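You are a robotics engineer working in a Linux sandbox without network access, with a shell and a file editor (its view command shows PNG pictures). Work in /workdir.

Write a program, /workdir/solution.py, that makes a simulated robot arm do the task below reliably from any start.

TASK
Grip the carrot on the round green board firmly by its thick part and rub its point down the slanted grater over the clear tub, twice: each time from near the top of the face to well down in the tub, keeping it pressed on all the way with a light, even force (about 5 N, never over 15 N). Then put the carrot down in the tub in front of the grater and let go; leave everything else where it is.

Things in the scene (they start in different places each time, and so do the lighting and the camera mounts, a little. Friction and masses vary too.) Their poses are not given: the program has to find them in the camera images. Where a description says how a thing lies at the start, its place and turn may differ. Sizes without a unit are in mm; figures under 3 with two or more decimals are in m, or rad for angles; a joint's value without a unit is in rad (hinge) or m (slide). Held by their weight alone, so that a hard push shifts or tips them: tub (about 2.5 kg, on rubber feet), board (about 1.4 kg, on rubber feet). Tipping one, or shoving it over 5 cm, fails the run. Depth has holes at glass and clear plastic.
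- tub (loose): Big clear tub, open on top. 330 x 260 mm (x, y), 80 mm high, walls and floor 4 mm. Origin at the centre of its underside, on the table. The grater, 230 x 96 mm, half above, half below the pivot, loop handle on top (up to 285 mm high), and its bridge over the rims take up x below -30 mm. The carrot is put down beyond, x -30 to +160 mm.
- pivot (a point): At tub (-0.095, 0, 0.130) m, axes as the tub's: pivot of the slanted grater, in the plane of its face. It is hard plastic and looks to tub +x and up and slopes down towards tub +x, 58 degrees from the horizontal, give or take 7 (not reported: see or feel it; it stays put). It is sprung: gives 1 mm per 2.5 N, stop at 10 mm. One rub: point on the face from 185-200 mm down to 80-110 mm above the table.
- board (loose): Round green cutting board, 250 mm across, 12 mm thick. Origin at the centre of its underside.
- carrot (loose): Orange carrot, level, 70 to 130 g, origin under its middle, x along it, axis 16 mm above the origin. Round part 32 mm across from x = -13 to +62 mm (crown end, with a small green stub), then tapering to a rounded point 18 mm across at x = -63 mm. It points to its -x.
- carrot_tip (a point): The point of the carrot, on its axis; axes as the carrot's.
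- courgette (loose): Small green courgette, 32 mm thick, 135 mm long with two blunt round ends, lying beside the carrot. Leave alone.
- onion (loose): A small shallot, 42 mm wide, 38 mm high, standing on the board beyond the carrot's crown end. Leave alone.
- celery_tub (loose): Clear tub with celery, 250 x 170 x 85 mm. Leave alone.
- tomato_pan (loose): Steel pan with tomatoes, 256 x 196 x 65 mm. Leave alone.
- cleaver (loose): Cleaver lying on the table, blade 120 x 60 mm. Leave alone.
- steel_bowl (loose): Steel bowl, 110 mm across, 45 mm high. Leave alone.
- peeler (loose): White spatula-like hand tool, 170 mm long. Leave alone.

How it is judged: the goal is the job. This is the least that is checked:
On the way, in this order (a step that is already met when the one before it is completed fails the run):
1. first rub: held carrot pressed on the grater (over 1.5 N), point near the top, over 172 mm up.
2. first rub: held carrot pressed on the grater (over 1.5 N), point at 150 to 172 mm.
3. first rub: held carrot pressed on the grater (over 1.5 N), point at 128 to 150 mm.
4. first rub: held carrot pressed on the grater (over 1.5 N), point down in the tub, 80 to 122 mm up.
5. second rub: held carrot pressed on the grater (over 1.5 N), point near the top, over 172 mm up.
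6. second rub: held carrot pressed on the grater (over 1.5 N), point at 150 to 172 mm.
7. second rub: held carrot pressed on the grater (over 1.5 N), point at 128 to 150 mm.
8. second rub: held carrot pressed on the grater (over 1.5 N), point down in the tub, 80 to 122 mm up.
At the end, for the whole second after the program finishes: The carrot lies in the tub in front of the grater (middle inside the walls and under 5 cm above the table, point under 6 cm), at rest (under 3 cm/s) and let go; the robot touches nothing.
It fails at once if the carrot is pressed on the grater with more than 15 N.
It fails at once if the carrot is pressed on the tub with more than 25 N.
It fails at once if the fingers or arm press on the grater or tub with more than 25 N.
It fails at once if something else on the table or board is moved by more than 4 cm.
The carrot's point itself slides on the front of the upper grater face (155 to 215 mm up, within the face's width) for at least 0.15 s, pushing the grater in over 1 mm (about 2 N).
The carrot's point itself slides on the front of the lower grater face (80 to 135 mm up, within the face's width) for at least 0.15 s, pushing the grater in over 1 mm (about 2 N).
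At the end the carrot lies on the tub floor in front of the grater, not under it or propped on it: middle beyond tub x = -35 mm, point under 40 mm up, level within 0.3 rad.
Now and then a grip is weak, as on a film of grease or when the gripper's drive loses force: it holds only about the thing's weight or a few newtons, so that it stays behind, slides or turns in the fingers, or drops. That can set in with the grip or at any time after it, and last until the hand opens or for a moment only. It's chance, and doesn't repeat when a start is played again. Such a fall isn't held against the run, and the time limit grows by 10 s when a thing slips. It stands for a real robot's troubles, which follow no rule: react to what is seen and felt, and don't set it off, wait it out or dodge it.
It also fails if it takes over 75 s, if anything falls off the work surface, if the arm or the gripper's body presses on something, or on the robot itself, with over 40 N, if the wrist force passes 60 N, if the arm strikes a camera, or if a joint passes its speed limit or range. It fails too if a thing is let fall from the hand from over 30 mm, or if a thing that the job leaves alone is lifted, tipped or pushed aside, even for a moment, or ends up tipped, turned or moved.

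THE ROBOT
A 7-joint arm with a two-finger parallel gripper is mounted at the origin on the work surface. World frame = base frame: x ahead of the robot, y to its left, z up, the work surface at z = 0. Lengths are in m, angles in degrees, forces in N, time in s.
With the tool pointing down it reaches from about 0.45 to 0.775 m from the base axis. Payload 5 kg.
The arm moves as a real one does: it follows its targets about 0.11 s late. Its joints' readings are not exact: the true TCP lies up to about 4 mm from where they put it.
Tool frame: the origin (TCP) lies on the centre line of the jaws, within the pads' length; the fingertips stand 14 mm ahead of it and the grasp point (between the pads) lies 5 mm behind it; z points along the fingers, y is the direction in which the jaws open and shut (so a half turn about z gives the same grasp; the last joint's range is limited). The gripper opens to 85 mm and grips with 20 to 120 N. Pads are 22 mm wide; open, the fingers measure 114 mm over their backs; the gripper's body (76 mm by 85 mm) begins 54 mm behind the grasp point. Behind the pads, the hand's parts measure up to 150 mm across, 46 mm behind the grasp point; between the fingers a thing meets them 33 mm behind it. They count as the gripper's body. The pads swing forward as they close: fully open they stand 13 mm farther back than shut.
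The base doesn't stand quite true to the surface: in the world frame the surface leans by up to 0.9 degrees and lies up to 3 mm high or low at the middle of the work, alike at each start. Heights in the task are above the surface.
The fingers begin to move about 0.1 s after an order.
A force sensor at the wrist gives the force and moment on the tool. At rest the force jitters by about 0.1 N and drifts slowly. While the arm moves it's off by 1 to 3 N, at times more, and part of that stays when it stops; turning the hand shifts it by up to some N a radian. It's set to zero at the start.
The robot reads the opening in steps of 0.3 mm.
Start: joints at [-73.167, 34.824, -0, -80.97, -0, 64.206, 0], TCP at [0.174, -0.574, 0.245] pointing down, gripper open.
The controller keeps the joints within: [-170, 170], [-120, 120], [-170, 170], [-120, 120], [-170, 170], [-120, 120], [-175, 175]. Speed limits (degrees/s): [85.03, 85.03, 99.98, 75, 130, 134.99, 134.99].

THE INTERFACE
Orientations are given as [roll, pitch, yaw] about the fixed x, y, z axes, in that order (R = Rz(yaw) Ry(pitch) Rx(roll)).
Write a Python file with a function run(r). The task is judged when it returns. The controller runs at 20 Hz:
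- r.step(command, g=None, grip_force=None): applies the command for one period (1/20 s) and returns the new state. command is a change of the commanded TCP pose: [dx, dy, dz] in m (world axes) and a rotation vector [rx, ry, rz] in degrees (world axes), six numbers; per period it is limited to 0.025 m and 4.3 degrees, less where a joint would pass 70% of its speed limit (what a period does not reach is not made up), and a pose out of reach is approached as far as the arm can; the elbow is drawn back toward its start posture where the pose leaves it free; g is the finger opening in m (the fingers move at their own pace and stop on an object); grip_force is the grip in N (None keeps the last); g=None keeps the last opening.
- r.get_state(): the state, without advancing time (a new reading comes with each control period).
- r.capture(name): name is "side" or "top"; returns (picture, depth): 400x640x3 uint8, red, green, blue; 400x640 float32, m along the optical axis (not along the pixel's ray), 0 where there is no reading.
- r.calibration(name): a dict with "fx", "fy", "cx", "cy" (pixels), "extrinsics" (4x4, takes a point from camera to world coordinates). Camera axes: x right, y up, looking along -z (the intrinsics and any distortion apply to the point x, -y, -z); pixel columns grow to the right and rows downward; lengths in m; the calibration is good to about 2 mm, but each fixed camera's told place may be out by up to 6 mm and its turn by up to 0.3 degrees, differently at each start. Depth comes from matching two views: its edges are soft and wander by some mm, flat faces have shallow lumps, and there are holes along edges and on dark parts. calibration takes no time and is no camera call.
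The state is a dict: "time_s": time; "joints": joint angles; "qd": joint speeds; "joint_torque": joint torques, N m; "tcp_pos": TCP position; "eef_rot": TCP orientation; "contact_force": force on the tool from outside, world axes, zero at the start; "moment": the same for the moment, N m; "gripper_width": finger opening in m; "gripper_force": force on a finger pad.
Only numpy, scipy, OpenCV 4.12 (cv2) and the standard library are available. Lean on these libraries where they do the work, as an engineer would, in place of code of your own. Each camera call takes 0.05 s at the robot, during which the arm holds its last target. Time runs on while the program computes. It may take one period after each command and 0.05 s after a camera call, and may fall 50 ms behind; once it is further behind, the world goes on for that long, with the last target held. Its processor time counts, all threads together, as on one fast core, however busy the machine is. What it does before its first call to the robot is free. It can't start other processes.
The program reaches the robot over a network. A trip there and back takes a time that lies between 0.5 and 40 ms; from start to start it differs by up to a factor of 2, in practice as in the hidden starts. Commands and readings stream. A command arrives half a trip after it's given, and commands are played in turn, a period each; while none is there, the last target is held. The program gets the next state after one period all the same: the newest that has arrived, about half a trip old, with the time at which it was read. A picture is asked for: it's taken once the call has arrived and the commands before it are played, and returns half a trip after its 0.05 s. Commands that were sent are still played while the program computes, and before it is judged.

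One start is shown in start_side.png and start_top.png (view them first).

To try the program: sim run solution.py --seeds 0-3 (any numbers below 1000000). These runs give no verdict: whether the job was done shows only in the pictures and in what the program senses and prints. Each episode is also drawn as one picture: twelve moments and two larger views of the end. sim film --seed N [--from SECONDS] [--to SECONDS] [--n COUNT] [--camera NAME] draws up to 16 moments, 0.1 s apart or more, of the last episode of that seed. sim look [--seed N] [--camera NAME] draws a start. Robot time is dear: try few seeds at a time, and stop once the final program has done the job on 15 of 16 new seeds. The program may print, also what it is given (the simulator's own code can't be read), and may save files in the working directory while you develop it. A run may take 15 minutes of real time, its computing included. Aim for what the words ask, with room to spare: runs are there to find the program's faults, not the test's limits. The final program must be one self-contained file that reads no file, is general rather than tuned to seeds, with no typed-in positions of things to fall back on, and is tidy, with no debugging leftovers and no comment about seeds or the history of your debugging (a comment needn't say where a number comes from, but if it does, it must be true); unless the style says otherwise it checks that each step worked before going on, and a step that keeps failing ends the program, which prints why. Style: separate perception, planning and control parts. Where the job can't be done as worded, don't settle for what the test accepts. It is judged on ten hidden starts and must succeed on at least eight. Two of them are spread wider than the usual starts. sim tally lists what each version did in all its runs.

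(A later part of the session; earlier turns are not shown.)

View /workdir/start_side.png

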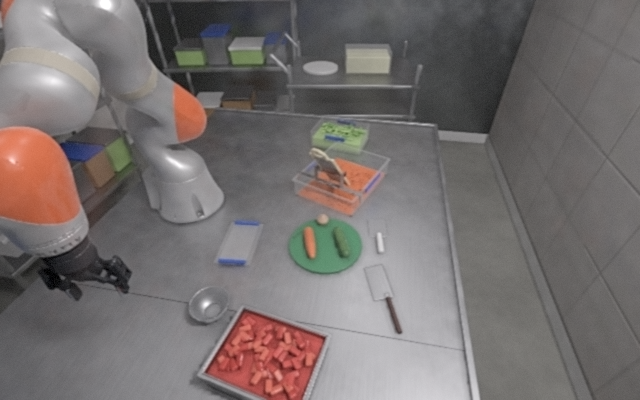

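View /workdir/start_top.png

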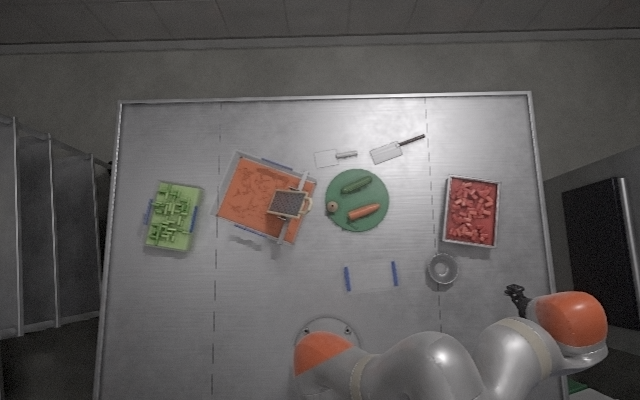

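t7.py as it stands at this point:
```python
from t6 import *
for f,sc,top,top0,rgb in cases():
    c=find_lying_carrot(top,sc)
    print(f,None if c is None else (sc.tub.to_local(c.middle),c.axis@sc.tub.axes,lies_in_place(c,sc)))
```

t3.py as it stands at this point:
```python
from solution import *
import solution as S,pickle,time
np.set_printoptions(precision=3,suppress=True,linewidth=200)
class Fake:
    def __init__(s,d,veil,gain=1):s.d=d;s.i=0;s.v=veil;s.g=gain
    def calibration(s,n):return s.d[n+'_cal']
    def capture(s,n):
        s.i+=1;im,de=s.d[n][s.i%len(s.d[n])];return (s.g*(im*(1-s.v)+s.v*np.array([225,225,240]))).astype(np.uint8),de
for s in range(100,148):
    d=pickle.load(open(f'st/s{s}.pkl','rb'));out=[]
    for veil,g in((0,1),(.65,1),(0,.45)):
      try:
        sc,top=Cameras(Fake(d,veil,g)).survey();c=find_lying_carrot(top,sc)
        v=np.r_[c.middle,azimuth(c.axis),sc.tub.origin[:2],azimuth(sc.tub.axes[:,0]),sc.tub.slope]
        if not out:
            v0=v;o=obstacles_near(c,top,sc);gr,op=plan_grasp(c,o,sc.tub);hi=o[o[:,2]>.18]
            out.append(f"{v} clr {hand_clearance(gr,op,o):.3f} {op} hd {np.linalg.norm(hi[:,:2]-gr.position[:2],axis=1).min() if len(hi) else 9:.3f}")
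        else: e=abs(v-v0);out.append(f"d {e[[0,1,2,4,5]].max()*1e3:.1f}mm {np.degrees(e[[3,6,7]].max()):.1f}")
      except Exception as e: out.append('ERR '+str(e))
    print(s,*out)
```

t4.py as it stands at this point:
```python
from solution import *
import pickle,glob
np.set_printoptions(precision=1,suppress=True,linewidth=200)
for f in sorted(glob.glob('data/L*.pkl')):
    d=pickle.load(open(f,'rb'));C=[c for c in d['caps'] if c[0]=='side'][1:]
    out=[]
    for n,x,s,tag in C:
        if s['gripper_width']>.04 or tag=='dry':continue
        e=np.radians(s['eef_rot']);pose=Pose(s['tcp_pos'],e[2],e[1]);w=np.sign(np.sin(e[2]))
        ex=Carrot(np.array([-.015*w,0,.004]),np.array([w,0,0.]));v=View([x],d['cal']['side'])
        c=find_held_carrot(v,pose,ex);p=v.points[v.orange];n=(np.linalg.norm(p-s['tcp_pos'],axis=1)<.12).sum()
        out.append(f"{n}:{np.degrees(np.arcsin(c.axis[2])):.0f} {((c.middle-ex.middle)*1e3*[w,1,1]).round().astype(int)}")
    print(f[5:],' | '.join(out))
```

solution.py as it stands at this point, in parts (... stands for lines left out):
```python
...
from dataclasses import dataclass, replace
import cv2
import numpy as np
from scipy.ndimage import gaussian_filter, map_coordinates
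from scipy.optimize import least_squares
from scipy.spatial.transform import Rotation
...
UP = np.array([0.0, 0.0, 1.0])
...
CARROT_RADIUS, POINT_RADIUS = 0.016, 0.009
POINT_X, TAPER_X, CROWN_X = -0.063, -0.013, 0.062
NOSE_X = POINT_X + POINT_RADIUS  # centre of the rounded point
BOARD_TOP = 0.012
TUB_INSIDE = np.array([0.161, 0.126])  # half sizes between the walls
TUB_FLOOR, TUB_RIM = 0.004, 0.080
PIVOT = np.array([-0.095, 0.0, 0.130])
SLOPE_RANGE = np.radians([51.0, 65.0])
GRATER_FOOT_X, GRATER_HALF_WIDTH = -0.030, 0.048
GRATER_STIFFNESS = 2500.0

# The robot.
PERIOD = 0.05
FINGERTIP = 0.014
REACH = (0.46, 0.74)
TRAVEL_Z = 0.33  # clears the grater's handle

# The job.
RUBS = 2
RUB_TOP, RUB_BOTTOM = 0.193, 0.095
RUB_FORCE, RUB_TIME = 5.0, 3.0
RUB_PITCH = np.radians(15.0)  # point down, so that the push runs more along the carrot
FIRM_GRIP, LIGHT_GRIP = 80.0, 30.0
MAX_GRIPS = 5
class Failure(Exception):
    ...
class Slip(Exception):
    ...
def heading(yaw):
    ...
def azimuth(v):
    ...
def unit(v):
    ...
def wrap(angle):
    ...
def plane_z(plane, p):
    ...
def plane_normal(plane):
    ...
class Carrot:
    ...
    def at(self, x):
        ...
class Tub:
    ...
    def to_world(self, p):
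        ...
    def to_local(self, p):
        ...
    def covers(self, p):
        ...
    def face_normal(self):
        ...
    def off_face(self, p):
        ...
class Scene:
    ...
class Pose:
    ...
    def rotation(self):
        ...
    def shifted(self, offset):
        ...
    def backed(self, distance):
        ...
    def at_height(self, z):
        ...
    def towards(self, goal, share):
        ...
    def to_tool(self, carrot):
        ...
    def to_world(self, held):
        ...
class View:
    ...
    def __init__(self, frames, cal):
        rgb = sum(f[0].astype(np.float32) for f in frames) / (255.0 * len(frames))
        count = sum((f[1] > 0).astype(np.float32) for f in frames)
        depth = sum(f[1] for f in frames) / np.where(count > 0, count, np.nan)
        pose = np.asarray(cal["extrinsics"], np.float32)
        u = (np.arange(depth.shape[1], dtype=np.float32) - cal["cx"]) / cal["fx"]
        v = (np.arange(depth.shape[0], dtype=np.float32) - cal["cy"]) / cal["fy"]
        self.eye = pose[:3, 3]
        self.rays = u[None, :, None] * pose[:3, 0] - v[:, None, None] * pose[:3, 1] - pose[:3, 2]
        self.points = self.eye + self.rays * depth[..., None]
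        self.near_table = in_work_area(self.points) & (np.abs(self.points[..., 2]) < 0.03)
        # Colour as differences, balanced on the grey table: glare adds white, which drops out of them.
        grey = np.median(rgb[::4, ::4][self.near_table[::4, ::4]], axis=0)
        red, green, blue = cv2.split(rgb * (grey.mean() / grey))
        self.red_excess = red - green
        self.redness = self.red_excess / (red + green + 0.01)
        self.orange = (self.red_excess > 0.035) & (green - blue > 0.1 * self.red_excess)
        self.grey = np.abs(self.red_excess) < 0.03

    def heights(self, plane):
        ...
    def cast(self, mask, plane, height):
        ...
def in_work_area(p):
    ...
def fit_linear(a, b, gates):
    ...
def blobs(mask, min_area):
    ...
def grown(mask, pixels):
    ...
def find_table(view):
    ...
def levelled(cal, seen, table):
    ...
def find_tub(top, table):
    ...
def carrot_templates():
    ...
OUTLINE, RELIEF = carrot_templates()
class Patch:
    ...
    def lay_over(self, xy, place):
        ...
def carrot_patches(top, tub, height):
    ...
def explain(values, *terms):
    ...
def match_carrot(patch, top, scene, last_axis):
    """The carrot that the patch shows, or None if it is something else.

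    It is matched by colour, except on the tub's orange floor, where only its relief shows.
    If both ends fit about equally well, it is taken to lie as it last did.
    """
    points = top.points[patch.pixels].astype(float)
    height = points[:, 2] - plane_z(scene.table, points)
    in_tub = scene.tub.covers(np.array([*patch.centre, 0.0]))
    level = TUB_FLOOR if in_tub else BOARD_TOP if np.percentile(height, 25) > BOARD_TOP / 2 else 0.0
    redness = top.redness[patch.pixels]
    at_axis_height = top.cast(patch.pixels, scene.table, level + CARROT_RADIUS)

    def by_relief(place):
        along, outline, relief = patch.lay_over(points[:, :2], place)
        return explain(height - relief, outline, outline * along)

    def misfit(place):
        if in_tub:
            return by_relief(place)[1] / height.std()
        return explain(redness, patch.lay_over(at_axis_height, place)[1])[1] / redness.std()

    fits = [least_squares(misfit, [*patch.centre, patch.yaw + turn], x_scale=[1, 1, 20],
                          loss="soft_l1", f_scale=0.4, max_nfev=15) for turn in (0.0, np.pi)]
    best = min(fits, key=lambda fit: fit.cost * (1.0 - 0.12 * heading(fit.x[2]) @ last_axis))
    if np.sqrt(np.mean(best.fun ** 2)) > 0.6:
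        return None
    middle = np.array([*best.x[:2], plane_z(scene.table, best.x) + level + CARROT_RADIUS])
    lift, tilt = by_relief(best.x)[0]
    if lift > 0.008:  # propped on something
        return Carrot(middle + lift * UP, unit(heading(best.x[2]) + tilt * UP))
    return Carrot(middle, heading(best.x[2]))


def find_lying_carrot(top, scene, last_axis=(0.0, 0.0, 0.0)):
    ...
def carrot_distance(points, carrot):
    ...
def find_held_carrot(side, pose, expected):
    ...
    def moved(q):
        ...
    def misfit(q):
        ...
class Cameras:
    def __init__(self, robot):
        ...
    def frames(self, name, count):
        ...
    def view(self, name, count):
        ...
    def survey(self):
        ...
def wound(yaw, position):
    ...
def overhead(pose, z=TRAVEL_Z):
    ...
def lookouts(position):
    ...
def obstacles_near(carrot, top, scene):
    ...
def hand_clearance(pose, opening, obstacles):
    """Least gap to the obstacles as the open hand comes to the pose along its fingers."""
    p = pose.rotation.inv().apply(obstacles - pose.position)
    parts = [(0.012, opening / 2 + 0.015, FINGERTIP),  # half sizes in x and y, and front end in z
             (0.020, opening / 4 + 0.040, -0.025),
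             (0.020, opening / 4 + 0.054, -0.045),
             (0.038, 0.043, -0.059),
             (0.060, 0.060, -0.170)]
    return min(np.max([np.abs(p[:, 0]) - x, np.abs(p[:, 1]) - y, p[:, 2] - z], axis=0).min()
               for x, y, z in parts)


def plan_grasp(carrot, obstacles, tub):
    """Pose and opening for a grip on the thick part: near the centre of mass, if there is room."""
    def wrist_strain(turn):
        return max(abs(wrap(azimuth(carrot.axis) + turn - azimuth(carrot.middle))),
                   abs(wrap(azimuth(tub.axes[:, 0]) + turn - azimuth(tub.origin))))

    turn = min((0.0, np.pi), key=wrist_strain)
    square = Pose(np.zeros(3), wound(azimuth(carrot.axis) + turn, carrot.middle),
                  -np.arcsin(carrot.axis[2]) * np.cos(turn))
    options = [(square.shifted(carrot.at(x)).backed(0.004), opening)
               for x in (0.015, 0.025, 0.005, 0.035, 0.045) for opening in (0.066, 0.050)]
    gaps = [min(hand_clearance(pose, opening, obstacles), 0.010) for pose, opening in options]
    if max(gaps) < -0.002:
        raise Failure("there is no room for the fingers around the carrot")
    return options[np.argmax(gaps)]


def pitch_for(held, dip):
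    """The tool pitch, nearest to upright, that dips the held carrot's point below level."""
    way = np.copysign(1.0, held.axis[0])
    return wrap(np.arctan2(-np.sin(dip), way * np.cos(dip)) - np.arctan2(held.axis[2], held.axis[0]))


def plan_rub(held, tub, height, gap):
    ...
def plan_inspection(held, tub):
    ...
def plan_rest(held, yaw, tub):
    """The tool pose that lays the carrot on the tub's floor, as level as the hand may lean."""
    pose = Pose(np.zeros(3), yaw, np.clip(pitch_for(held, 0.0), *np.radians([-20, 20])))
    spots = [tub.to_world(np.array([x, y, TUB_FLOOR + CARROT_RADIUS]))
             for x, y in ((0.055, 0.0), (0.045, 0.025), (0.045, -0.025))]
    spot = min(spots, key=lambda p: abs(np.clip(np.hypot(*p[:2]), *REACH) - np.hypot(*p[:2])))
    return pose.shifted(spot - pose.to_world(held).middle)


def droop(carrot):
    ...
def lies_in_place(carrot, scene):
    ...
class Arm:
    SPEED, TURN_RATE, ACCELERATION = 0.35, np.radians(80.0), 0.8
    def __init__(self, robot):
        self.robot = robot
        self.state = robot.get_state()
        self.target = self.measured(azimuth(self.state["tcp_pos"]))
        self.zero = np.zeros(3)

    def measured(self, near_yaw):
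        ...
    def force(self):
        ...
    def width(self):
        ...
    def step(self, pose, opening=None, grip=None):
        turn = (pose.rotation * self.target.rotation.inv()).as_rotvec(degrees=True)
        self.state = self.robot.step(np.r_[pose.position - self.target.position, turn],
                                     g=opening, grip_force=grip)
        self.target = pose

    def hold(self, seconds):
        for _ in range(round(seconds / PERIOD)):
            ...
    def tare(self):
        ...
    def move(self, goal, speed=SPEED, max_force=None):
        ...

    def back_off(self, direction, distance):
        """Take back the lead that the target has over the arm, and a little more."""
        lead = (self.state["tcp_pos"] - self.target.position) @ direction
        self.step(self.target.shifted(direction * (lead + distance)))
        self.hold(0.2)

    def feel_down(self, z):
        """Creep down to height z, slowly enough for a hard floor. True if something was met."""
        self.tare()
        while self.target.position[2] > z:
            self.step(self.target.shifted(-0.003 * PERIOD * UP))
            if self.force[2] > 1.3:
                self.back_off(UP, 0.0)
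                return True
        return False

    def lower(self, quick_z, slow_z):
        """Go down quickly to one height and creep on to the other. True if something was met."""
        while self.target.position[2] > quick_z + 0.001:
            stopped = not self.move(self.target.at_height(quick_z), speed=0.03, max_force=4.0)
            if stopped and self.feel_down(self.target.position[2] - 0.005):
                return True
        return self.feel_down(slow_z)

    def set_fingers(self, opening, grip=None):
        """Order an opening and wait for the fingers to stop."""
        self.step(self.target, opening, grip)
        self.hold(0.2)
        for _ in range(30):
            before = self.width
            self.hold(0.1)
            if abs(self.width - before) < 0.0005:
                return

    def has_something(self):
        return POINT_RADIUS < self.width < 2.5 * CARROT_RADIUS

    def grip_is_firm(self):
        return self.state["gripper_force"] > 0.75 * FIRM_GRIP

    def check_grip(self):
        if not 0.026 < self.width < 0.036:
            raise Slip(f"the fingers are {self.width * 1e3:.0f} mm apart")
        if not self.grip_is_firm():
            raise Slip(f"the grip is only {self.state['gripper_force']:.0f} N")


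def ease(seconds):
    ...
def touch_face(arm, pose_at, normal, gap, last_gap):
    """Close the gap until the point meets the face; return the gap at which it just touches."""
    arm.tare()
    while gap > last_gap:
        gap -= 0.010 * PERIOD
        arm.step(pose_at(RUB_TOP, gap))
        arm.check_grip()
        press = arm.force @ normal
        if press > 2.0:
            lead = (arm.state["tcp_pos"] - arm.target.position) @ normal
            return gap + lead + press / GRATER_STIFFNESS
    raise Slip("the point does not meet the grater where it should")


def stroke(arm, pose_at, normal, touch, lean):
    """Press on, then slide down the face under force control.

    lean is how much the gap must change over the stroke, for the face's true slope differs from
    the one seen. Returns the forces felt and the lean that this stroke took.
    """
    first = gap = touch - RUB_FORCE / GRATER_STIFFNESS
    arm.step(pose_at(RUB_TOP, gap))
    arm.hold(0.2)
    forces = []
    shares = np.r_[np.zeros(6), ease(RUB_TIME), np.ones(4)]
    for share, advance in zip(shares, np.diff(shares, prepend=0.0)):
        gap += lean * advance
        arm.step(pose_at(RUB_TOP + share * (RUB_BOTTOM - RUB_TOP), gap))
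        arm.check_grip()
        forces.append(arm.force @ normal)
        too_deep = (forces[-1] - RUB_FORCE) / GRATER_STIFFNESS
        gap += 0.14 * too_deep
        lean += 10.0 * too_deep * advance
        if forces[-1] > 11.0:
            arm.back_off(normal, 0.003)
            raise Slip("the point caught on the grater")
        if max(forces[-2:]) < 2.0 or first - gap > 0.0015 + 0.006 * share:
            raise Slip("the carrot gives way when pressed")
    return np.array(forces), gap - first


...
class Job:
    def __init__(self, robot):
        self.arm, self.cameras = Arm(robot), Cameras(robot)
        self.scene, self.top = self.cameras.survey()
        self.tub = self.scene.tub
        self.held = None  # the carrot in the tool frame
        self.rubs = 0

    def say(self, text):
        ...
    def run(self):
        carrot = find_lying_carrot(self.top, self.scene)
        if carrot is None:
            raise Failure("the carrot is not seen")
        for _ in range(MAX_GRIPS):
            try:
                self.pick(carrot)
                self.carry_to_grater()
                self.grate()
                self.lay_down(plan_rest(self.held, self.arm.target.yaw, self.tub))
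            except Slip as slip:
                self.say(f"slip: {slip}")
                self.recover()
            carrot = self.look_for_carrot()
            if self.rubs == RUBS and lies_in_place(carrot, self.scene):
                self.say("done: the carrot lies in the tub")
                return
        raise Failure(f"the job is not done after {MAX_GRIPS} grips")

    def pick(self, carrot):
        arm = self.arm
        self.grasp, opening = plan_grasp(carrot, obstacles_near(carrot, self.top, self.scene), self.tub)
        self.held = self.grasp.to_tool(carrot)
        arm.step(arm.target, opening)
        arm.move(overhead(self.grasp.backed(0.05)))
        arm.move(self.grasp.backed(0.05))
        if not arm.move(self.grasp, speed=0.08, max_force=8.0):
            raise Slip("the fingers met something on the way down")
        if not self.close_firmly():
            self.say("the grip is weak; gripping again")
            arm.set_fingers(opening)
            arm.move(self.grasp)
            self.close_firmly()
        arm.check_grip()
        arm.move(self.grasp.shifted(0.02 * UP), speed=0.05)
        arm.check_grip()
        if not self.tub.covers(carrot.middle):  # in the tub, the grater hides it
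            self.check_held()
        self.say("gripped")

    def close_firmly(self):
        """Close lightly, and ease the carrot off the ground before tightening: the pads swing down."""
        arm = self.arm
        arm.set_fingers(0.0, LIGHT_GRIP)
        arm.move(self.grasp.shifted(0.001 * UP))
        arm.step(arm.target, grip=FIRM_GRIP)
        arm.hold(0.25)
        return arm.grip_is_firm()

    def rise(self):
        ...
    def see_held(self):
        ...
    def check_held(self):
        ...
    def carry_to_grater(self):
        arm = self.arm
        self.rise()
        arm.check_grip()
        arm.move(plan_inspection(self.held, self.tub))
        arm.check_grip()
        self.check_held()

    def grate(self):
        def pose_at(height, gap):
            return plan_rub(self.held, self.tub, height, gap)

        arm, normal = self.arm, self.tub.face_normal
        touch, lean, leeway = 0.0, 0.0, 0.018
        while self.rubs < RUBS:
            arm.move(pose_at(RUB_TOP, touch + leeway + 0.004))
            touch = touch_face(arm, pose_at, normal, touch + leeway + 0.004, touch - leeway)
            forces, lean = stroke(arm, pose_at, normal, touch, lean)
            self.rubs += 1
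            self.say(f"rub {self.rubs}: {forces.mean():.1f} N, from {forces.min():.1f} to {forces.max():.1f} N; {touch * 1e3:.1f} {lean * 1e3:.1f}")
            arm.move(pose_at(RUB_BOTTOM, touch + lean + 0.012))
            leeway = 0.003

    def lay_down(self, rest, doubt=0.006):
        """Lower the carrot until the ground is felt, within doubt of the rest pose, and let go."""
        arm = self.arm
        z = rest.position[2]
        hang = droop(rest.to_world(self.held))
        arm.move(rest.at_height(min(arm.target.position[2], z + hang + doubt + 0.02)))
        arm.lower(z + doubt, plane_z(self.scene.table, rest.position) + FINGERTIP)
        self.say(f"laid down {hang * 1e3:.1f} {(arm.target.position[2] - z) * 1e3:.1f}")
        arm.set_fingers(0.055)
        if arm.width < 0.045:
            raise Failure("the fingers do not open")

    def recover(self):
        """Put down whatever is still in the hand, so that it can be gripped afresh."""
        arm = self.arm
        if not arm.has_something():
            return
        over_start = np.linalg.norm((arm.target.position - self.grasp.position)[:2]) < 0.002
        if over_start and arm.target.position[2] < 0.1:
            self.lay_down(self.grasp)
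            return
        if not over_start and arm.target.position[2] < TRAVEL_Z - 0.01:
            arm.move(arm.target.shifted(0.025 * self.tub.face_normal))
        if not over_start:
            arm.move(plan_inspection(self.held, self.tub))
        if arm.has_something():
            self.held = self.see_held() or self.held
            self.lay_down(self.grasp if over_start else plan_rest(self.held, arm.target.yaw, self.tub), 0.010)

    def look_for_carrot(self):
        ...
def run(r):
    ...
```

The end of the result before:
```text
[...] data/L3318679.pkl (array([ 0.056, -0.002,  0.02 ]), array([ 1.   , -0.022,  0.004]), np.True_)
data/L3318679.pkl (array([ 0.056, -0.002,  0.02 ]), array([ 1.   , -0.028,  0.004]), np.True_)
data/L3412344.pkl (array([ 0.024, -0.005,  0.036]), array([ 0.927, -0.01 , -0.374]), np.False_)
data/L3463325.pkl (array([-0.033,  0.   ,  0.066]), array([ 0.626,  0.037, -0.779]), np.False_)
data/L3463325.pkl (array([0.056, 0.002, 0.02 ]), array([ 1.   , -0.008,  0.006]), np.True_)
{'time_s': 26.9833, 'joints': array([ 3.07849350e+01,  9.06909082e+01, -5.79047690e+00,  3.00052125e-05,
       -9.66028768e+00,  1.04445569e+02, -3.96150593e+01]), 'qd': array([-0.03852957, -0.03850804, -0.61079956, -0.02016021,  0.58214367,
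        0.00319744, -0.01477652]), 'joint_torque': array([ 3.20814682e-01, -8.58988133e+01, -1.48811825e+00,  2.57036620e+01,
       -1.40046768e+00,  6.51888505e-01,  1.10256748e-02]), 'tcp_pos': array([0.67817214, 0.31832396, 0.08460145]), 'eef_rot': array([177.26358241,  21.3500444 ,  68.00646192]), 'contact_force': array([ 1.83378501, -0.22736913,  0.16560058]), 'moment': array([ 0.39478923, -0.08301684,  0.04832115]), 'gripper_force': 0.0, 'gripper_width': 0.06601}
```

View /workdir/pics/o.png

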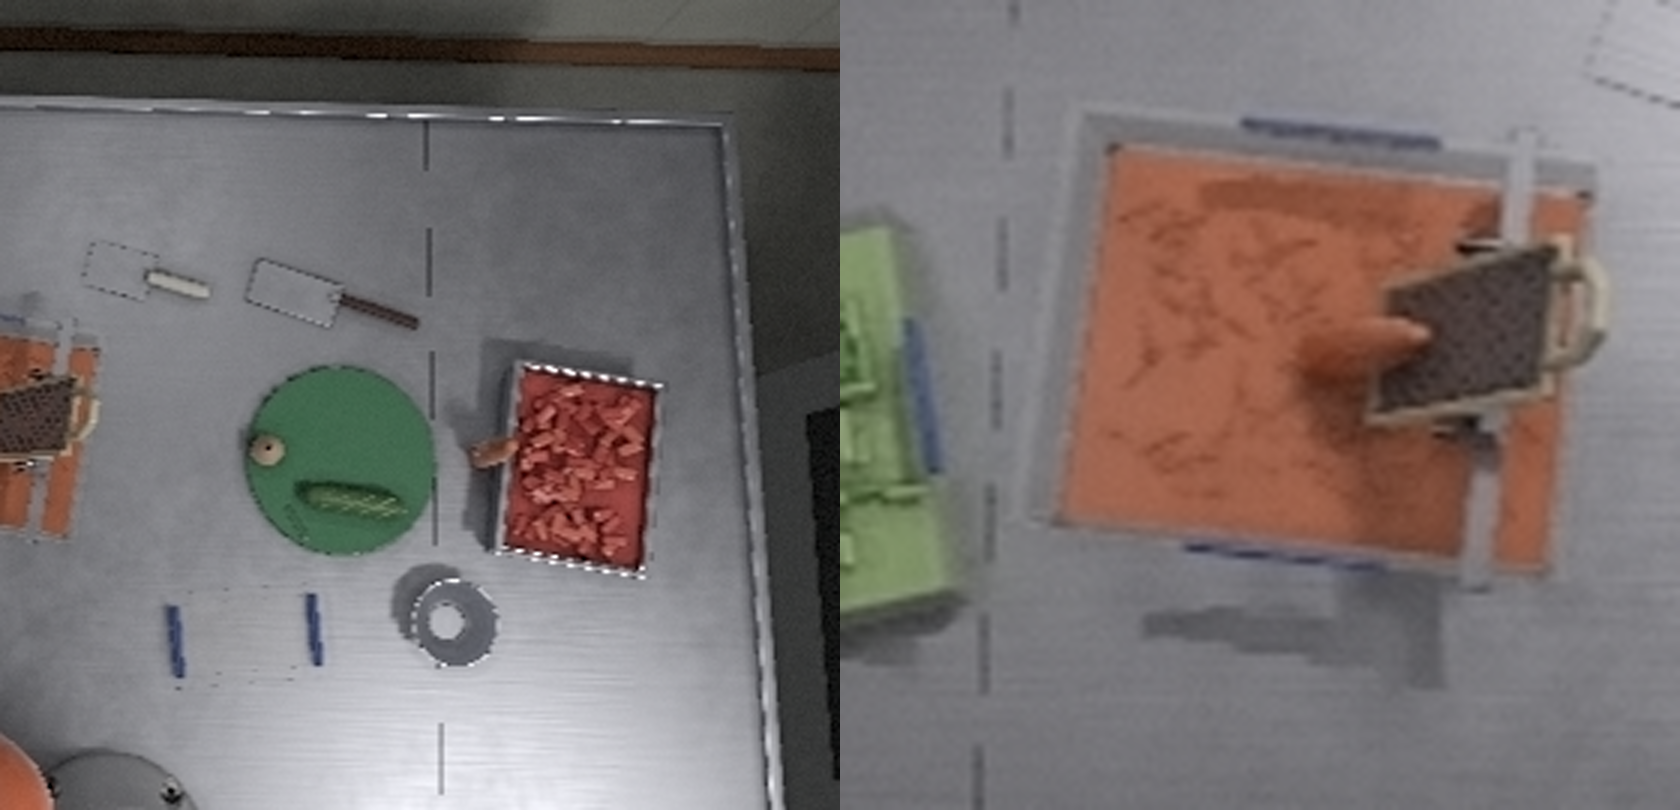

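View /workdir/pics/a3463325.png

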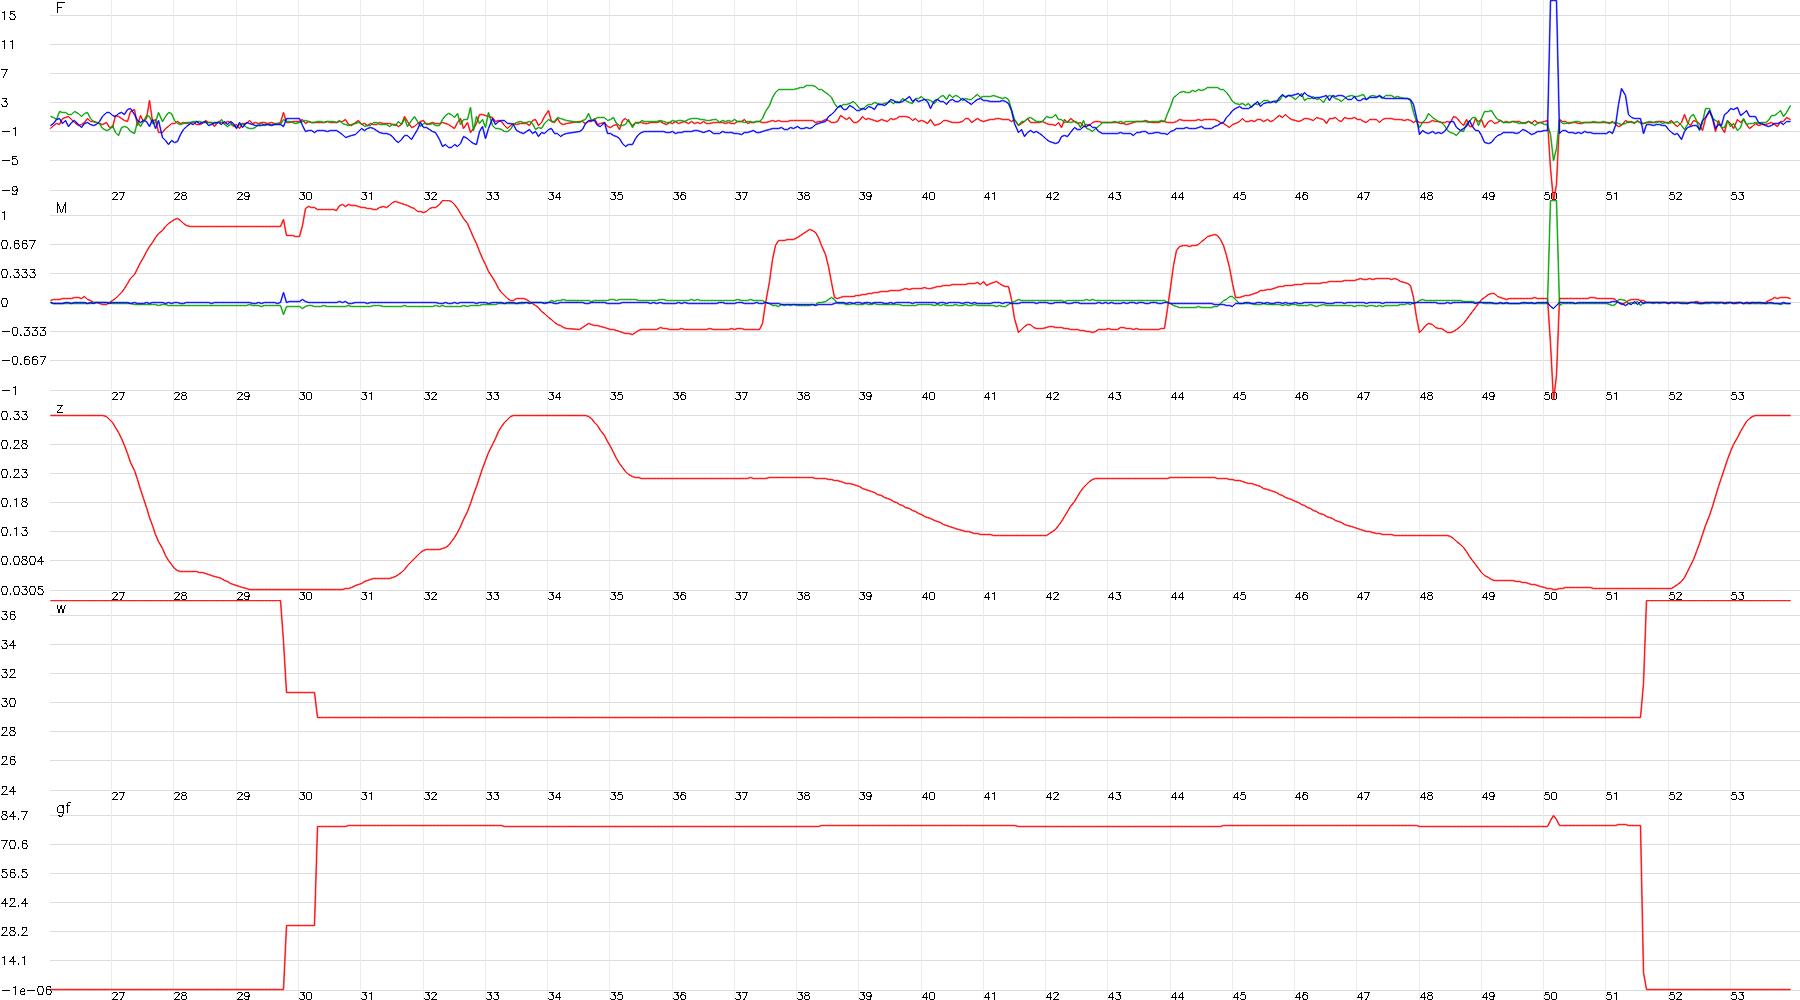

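```bash
cd /workdir; python3 - <<'E'
s=open('solution.py').read()
def rep(a,b):
    global s
    assert s.count(a)==1,a
    s=s.replace(a,b)
def cut(a,b,new=''):
    global s
    i=s.index(a);j=s.index(b,i);s=s[:i]+new+s[j:]
rep("green - blue > 0.1 * self.red_excess","green - blue > 0.2 * self.red_excess")
rep('''        return Carrot(middle + lift * UP, unit(heading(best.x[2]) + tilt * UP))
''','''        lift -= CARROT_RADIUS * (np.hypot(1, tilt) - 1)  # a sloping carrot's top is higher over its axis
        return Carrot(middle + lift * UP, unit(heading(best.x[2]) + tilt * UP))
''')
rep('''REACH = (0.46, 0.74)
''','''REACH = (0.46, 0.74)  # from the base axis, with room to spare
WRIST_BACK, WRIST_REACH = 0.286, 0.795  # the wrist's centre: behind the TCP, and from the base axis
MAX_LEAN = np.radians(20.0)  # of the hand while it holds the carrot, to stay clear of grater and rim
''')
cut('    square = Pose(np.zeros(3)','def pitch_for','''    yaw = wound(azimuth(carrot.axis) + turn, carrot.middle)
    square = -np.arcsin(carrot.axis[2]) * np.cos(turn)  # the pitch that stands the hand square to it
    options = [(Pose(carrot.at(x), yaw, share * square).backed(0.004), opening)
               for share in (1.0, 0.7, 0.4, 0.0) if (1 - share) * abs(square) < 1.2 * MAX_LEAN
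               for x in (0.015, 0.025, 0.005, 0.035, 0.045) for opening in (0.066, 0.050)]
    options = [option for option in options
               if np.hypot(*option[0].backed(WRIST_BACK).position[:2]) < WRIST_REACH]
    if not options:
        raise Failure("the carrot is out of reach")
    gaps = [min(hand_clearance(pose, opening, obstacles), 0.010) for pose, opening in options]
    if max(gaps) < -0.002:
        raise Failure("there is no room for the fingers around the carrot")
    return options[np.argmax(gaps)]


''')
rep('''    """The tool pitch, nearest to upright, that dips the held carrot's point below level."""''','''    """The tool pitch that dips the held carrot's point below level, as far as the hand may lean."""''')
rep('''    return wrap(np.arctan2(-np.sin(dip), way * np.cos(dip)) - np.arctan2(held.axis[2], held.axis[0]))
''','''    pitch = wrap(np.arctan2(-np.sin(dip), way * np.cos(dip)) - np.arctan2(held.axis[2], held.axis[0]))
    return np.clip(pitch, -MAX_LEAN, MAX_LEAN)
''')
rep("np.clip(pitch_for(held, 0.0), *np.radians([-20, 20]))","pitch_for(held, 0.0)")
rep('''"""The tool pose that lays the carrot on the tub's floor, as level as the hand may lean."""''','''"""The tool pose that lays the carrot on the tub's floor, in front of the grater and in reach."""''')
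rep("Least gap to the obstacles as the open hand comes to the pose along its fingers.","Least gap between the open hand at the pose and the obstacles.")
rep('''        arm.move(overhead(self.grasp.backed(0.05)))
        arm.move(self.grasp.backed(0.05))
''','''        arm.move(overhead(self.grasp))
        arm.move(self.grasp.shifted(0.05 * UP))
''')
cut('    def feel_down(','    def set_fingers(','''    def feel_down(self, expected_z, lowest_z):
        """Go down until something is felt, the slower the nearer to where the hard ground is expected."""
        self.tare()
        while self.target.position[2] > lowest_z:
            speed = np.interp(self.target.position[2] - expected_z,
                              [0.003, 0.006, 0.018, 0.030], [0.003, 0.006, 0.006, 0.020])
            self.step(self.target.shifted(-speed * PERIOD * UP))
            if self.force[2] > 1.0 + 120.0 * speed:  # the sensor is less true at speed
                self.back_off(UP, 0.0)
                return

''')
cut('    def lay_down(','        self.say(f"laid','''    def lay_down(self, rest):
        """Lower the carrot until the ground is felt near the rest pose, and let go."""
        arm = self.arm
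        z = rest.position[2]
        hang = droop(rest.to_world(self.held))
        arm.move(rest.at_height(min(arm.target.position[2], z + hang + 0.05)))
        arm.move(rest.at_height(min(arm.target.position[2], z + hang + 0.018)), speed=0.06)
        arm.feel_down(z, plane_z(self.scene.table, rest.position) + FINGERTIP)
''')
rep("self.tub), 0.010)","self.tub))")
rep('''        self.target = pose

''','''        self.target = pose
        self.least_grip = min(self.least_grip, self.state["gripper_force"])

''')
rep('''        self.zero = np.zeros(3)
''','''        self.zero = np.zeros(3)
        self.least_grip = 0.0  # since the fingers were last tightened
''')
rep('''    def grip_is_firm(self):
        return self.state["gripper_force"] > 0.75 * FIRM_GRIP
''','''    def tighten(self):
        self.step(self.target, grip=FIRM_GRIP)
        self.hold(0.25)
        self.least_grip = self.state["gripper_force"]

    def grip_is_firm(self):
        return self.least_grip > 0.75 * FIRM_GRIP
''')
rep('''f"the grip is only {self.state['gripper_force']:.0f} N"''','''f"the grip fell to {self.least_grip:.0f} N"''')
rep('''        arm.step(arm.target, grip=FIRM_GRIP)
        arm.hold(0.25)
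''','''        arm.tighten()
''')
rep('''        arm.check_grip()
        self.check_held()

    def grate''','''        arm.check_grip()
        if self.grasp_was_level:
            self.check_held()
        else:
            self.held = self.see_held() or self.held  # a propped carrot shifts as it is gripped

    def grate''')
rep('''        self.held = self.grasp.to_tool(carrot)
''','''        self.held = self.grasp.to_tool(carrot)
        self.grasp_was_level = carrot.axis[2] == 0
''')
rep('''        if not self.tub.covers(carrot.middle):  # in the tub''','''        if self.grasp_was_level and not self.tub.covers(carrot.middle):  # in the tub''')
rep('''        self.held = None  # the carrot in the tool frame
''','''        self.grasp = None  # the tool pose at which the carrot was last gripped
        self.grasp_was_level = True
        self.held = None  # the carrot in the tool frame
''')
rep("0.0, 0.0, 0.018","0.0, 0.0, 0.016")
open('solution.py','w').write(s)
E
python3 t7.py | grep -E "3171372|None|3463325";python3 t3.py | grep -c ERR;  python3 t3.py | grep -oE "[0-9.]+mm" | sort -n | tail -2; python3 t4.py | cut -c1-170; sed -n '/^# -* the job/,$p' solution.py
```

```text
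data/L3171372.pkl None
data/L3171372.pkl None
data/L3171372.pkl None
data/L3463325.pkl (array([-0.033,  0.   ,  0.057]), array([ 0.626,  0.037, -0.779]), np.False_)
data/L3463325.pkl (array([0.056, 0.002, 0.02 ]), array([ 1.   , -0.008,  0.006]), np.True_)
0
2.1mm
2.2mm
L3019739.pkl 299:1 [ 0  0 -1] | 306:-0 [ 2  0 -1] | 305:-0 [ 1  0 -1] | 299:-3 [ 1  0 -3] | 161:5 [3 0 1] | 180:5 [1 0 1]
L3127395.pkl 272:0 [ 7  0 -1] | 268:1 [ 7  0 -1] | 174:3 [2 0 2] | 176:0 [3 0 0]
L3134856.pkl 148:1 [ 7  0 -2] | 153:1 [ 6  0 -1] | 182:-1 [ 3  0 -1] | 189:0 [ 3  0 -1] | 173:-1 [9 0 0] | 171:-1 [9 0 1]
L3149152.pkl 264:1 [1 0 1] | 274:1 [1 0 2] | 146:-4 [5 0 2] | 140:2 [5 0 3]
L3170935.pkl 304:-2 [ 0  0 -4] | 402:1 [-3  0 -3] | 201:2 [-7  0 -2]
L3171372.pkl 316:3 [-1  0  4] | 314:2 [-1  0  3]
L3177722.pkl 255:-1 [-2  0  0] | 299:1 [-3  0  1] | 147:2 [-2  0  1]
L3209992.pkl 279:-0 [ 1  0 -2] | 277:-0 [ 1  0 -2] | 173:2 [ 0  0 -3] | 182:1 [ 0  0 -3]
L3254179.pkl 384:1 [-7  0 -2] | 358:-1 [-8  0 -2] | 226:-34 [-1  0 11] | 228:-37 [ 0  0 11] | 233:-40 [-2  0 14] | 229:-40 [-1  0  9] | 182:3 [-7  0 -2] | 173:-0 [-5  0 -
L3285176.pkl 332:-1 [-1  0 -5] | 322:-1 [-2  0 -4] | 151:1 [ 1  0 -4] | 150:0 [ 1  0 -4] | 136:-3 [ 4  0 -4] | 141:-2 [ 3  0 -5]
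L3318679.pkl 305:-1 [-4  0  3] | 300:1 [-3  0  4] | 199:1 [-4  0  1] | 207:-1 [-5  0  1] | 210:0 [-7  0  3] | 206:2 [-6  0  3] | 228:-9 [-7  0 11] | 214:-7 [-5  0 12] | 2
L3338333.pkl 259:0 [-3  0 -3] | 266:1 [-2  0 -3] | 158:0 [-2  0 -4] | 153:1 [-2  0 -5] | 155:2 [-7  0 -3] | 156:0 [-7  0 -3]
L3412344.pkl 383:-2 [-5  0  0] | 364:-1 [-6  0  0] | 163:-1 [-7  0  1] | 163:-3 [-5  0  1]
L3438896.pkl 284:-0 [5 0 3] | 283:-1 [5 0 4] | 197:2 [7 0 6] | 201:1 [7 0 6]
L3463325.pkl 375:5 [-6  0  4] | 391:2 [-7  0  4] | 199:-0 [-5  0  1] | 191:1 [-4  0  2] | 185:1 [-34   0  14] | 188:-0 [-33   0  14]
L3468374.pkl 332:-0 [-2  0  2] | 326:1 [-1  0  1]
# --------------------------------------------------------------------- the job

class Job:
    def __init__(self, robot):
        self.arm, self.cameras = Arm(robot), Cameras(robot)
        self.scene, self.top = self.cameras.survey()
        self.tub = self.scene.tub
        self.grasp = None  # the tool pose at which the carrot was last gripped
        self.grasp_was_level = True
        self.held = None  # the carrot in the tool frame
        self.rubs = 0

    def say(self, text):
        print(f"{self.arm.state['time_s']:5.1f} s: {text}")

    def run(self):
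        carrot = find_lying_carrot(self.top, self.scene)
        if carrot is None:
            raise Failure("the carrot is not seen")
        for _ in range(MAX_GRIPS):
            try:
                self.pick(carrot)
                self.carry_to_grater()
                self.grate()
                self.lay_down(plan_rest(self.held, self.arm.target.yaw, self.tub))
            except Slip as slip:
                self.say(f"slip: {slip}")
                self.recover()
            carrot = self.look_for_carrot()
            if self.rubs == RUBS and lies_in_place(carrot, self.scene):
                self.say("done: the carrot lies in the tub")
                return
        raise Failure(f"the job is not done after {MAX_GRIPS} grips")

    def pick(self, carrot):
        arm = self.arm
        self.grasp, opening = plan_grasp(carrot, obstacles_near(carrot, self.top, self.scene), self.tub)
        self.held = self.grasp.to_tool(carrot)
        self.grasp_was_level = carrot.axis[2] == 0
        arm.step(arm.target, opening)
        arm.move(overhead(self.grasp))
        arm.move(self.grasp.shifted(0.05 * UP))
        if not arm.move(self.grasp, speed=0.08, max_force=8.0):
            raise Slip("the fingers met something on the way down")
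        if not self.close_firmly():
            self.say("the grip is weak; gripping again")
            arm.set_fingers(opening)
            arm.move(self.grasp)
            self.close_firmly()
        arm.check_grip()
        arm.move(self.grasp.shifted(0.02 * UP), speed=0.05)
        arm.check_grip()
        if self.grasp_was_level and not self.tub.covers(carrot.middle):  # in the tub, the grater hides it
            self.check_held()
        self.say("gripped")

    def close_firmly(self):
        """Close lightly, and ease the carrot off the ground before tightening: the pads swing down."""
        arm = self.arm
        arm.set_fingers(0.0, LIGHT_GRIP)
        arm.move(self.grasp.shifted(0.001 * UP))
        arm.tighten()
        return arm.grip_is_firm()

    def rise(self):
        """Go up to travel height, straight up at first if the way leans."""
        arm, high = self.arm, overhead(self.arm.target)
        leans = np.linalg.norm((high.position - arm.target.position)[:2]) > 0.005 or arm.target.pitch
        if leans and arm.target.position[2] < 0.1:
            arm.move(arm.target.at_height(0.1))
        arm.move(high)

    def see_held(self):
        return find_held_carrot(self.cameras.view("side", 2), self.arm.target, self.held)

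    def check_held(self):
        seen = self.see_held()
        if seen is None:
            self.say("the carrot is felt in the hand but not seen; going on by touch")
            return
        turn = np.degrees(np.arccos(np.clip(seen.axis @ self.held.axis, -1, 1)))
        shift = np.linalg.norm(seen.middle - self.held.middle)
        self.say(f"in hand {turn:.1f} {np.round((seen.middle - self.held.middle) * 1e3, 1)}")
        if turn > 12 or shift > 0.018:
            raise Slip(f"the carrot has turned {turn:.0f} degrees and moved {shift * 1e3:.0f} mm in the hand")

    def carry_to_grater(self):
        arm = self.arm
        self.rise()
        arm.check_grip()
        arm.move(plan_inspection(self.held, self.tub))
        arm.check_grip()
        if self.grasp_was_level:
            self.check_held()
        else:
            self.held = self.see_held() or self.held  # a propped carrot shifts as it is gripped

    def grate(self):
        def pose_at(height, gap):
            return plan_rub(self.held, self.tub, height, gap)

        arm, normal = self.arm, self.tub.face_normal
        touch, lean, leeway = 0.0, 0.0, 0.016
        while self.rubs < RUBS:
            arm.move(pose_at(RUB_TOP, touch + leeway + 0.004))
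            touch = touch_face(arm, pose_at, normal, touch + leeway + 0.004, touch - leeway)
            forces, lean = stroke(arm, pose_at, normal, touch, lean)
            self.rubs += 1
            self.say(f"rub {self.rubs}: {forces.mean():.1f} N, from {forces.min():.1f} to {forces.max():.1f} N; {touch * 1e3:.1f} {lean * 1e3:.1f}")
            arm.move(pose_at(RUB_BOTTOM, touch + lean + 0.012))
            leeway = 0.003

    def lay_down(self, rest):
        """Lower the carrot until the ground is felt near the rest pose, and let go."""
        arm = self.arm
        z = rest.position[2]
        hang = droop(rest.to_world(self.held))
        arm.move(rest.at_height(min(arm.target.position[2], z + hang + 0.05)))
        arm.move(rest.at_height(min(arm.target.position[2], z + hang + 0.018)), speed=0.06)
        arm.feel_down(z, plane_z(self.scene.table, rest.position) + FINGERTIP)
        self.say(f"laid down {hang * 1e3:.1f} {(arm.target.position[2] - z) * 1e3:.1f}")
        arm.set_fingers(0.055)
        if arm.width < 0.045:
            raise Failure("the fingers do not open")

    def recover(self):
        """Put down whatever is still in the hand, so that it can be gripped afresh."""
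        arm = self.arm
        if not arm.has_something():
            return
        over_start = np.linalg.norm((arm.target.position - self.grasp.position)[:2]) < 0.002
        if over_start and arm.target.position[2] < 0.1:
            self.lay_down(self.grasp)
            return
        if not over_start and arm.target.position[2] < TRAVEL_Z - 0.01:
            arm.move(arm.target.shifted(0.025 * self.tub.face_normal))
        if not over_start:
            arm.move(plan_inspection(self.held, self.tub))
        if arm.has_something():
            self.held = self.see_held() or self.held
            self.lay_down(self.grasp if over_start else plan_rest(self.held, arm.target.yaw, self.tub))

    def look_for_carrot(self):
        """Take the empty hand up and aside, and find where the carrot lies."""
        arm = self.arm
        last = arm.target.to_world(self.held)
        self.rise()
        for position in lookouts(last.middle):
            arm.move(Pose(position, arm.target.yaw + azimuth(position) - azimuth(arm.target.position)))
            self.top = self.cameras.view("top", 4)
            carrot = find_lying_carrot(self.top, self.scene, last.axis)
            if carrot is not None:
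                return carrot
        raise Failure("the carrot is not seen any more")


def run(r):
    try:
        Job(r).run()
    except Failure as failure:
        print(f"stopped: {failure}")
```

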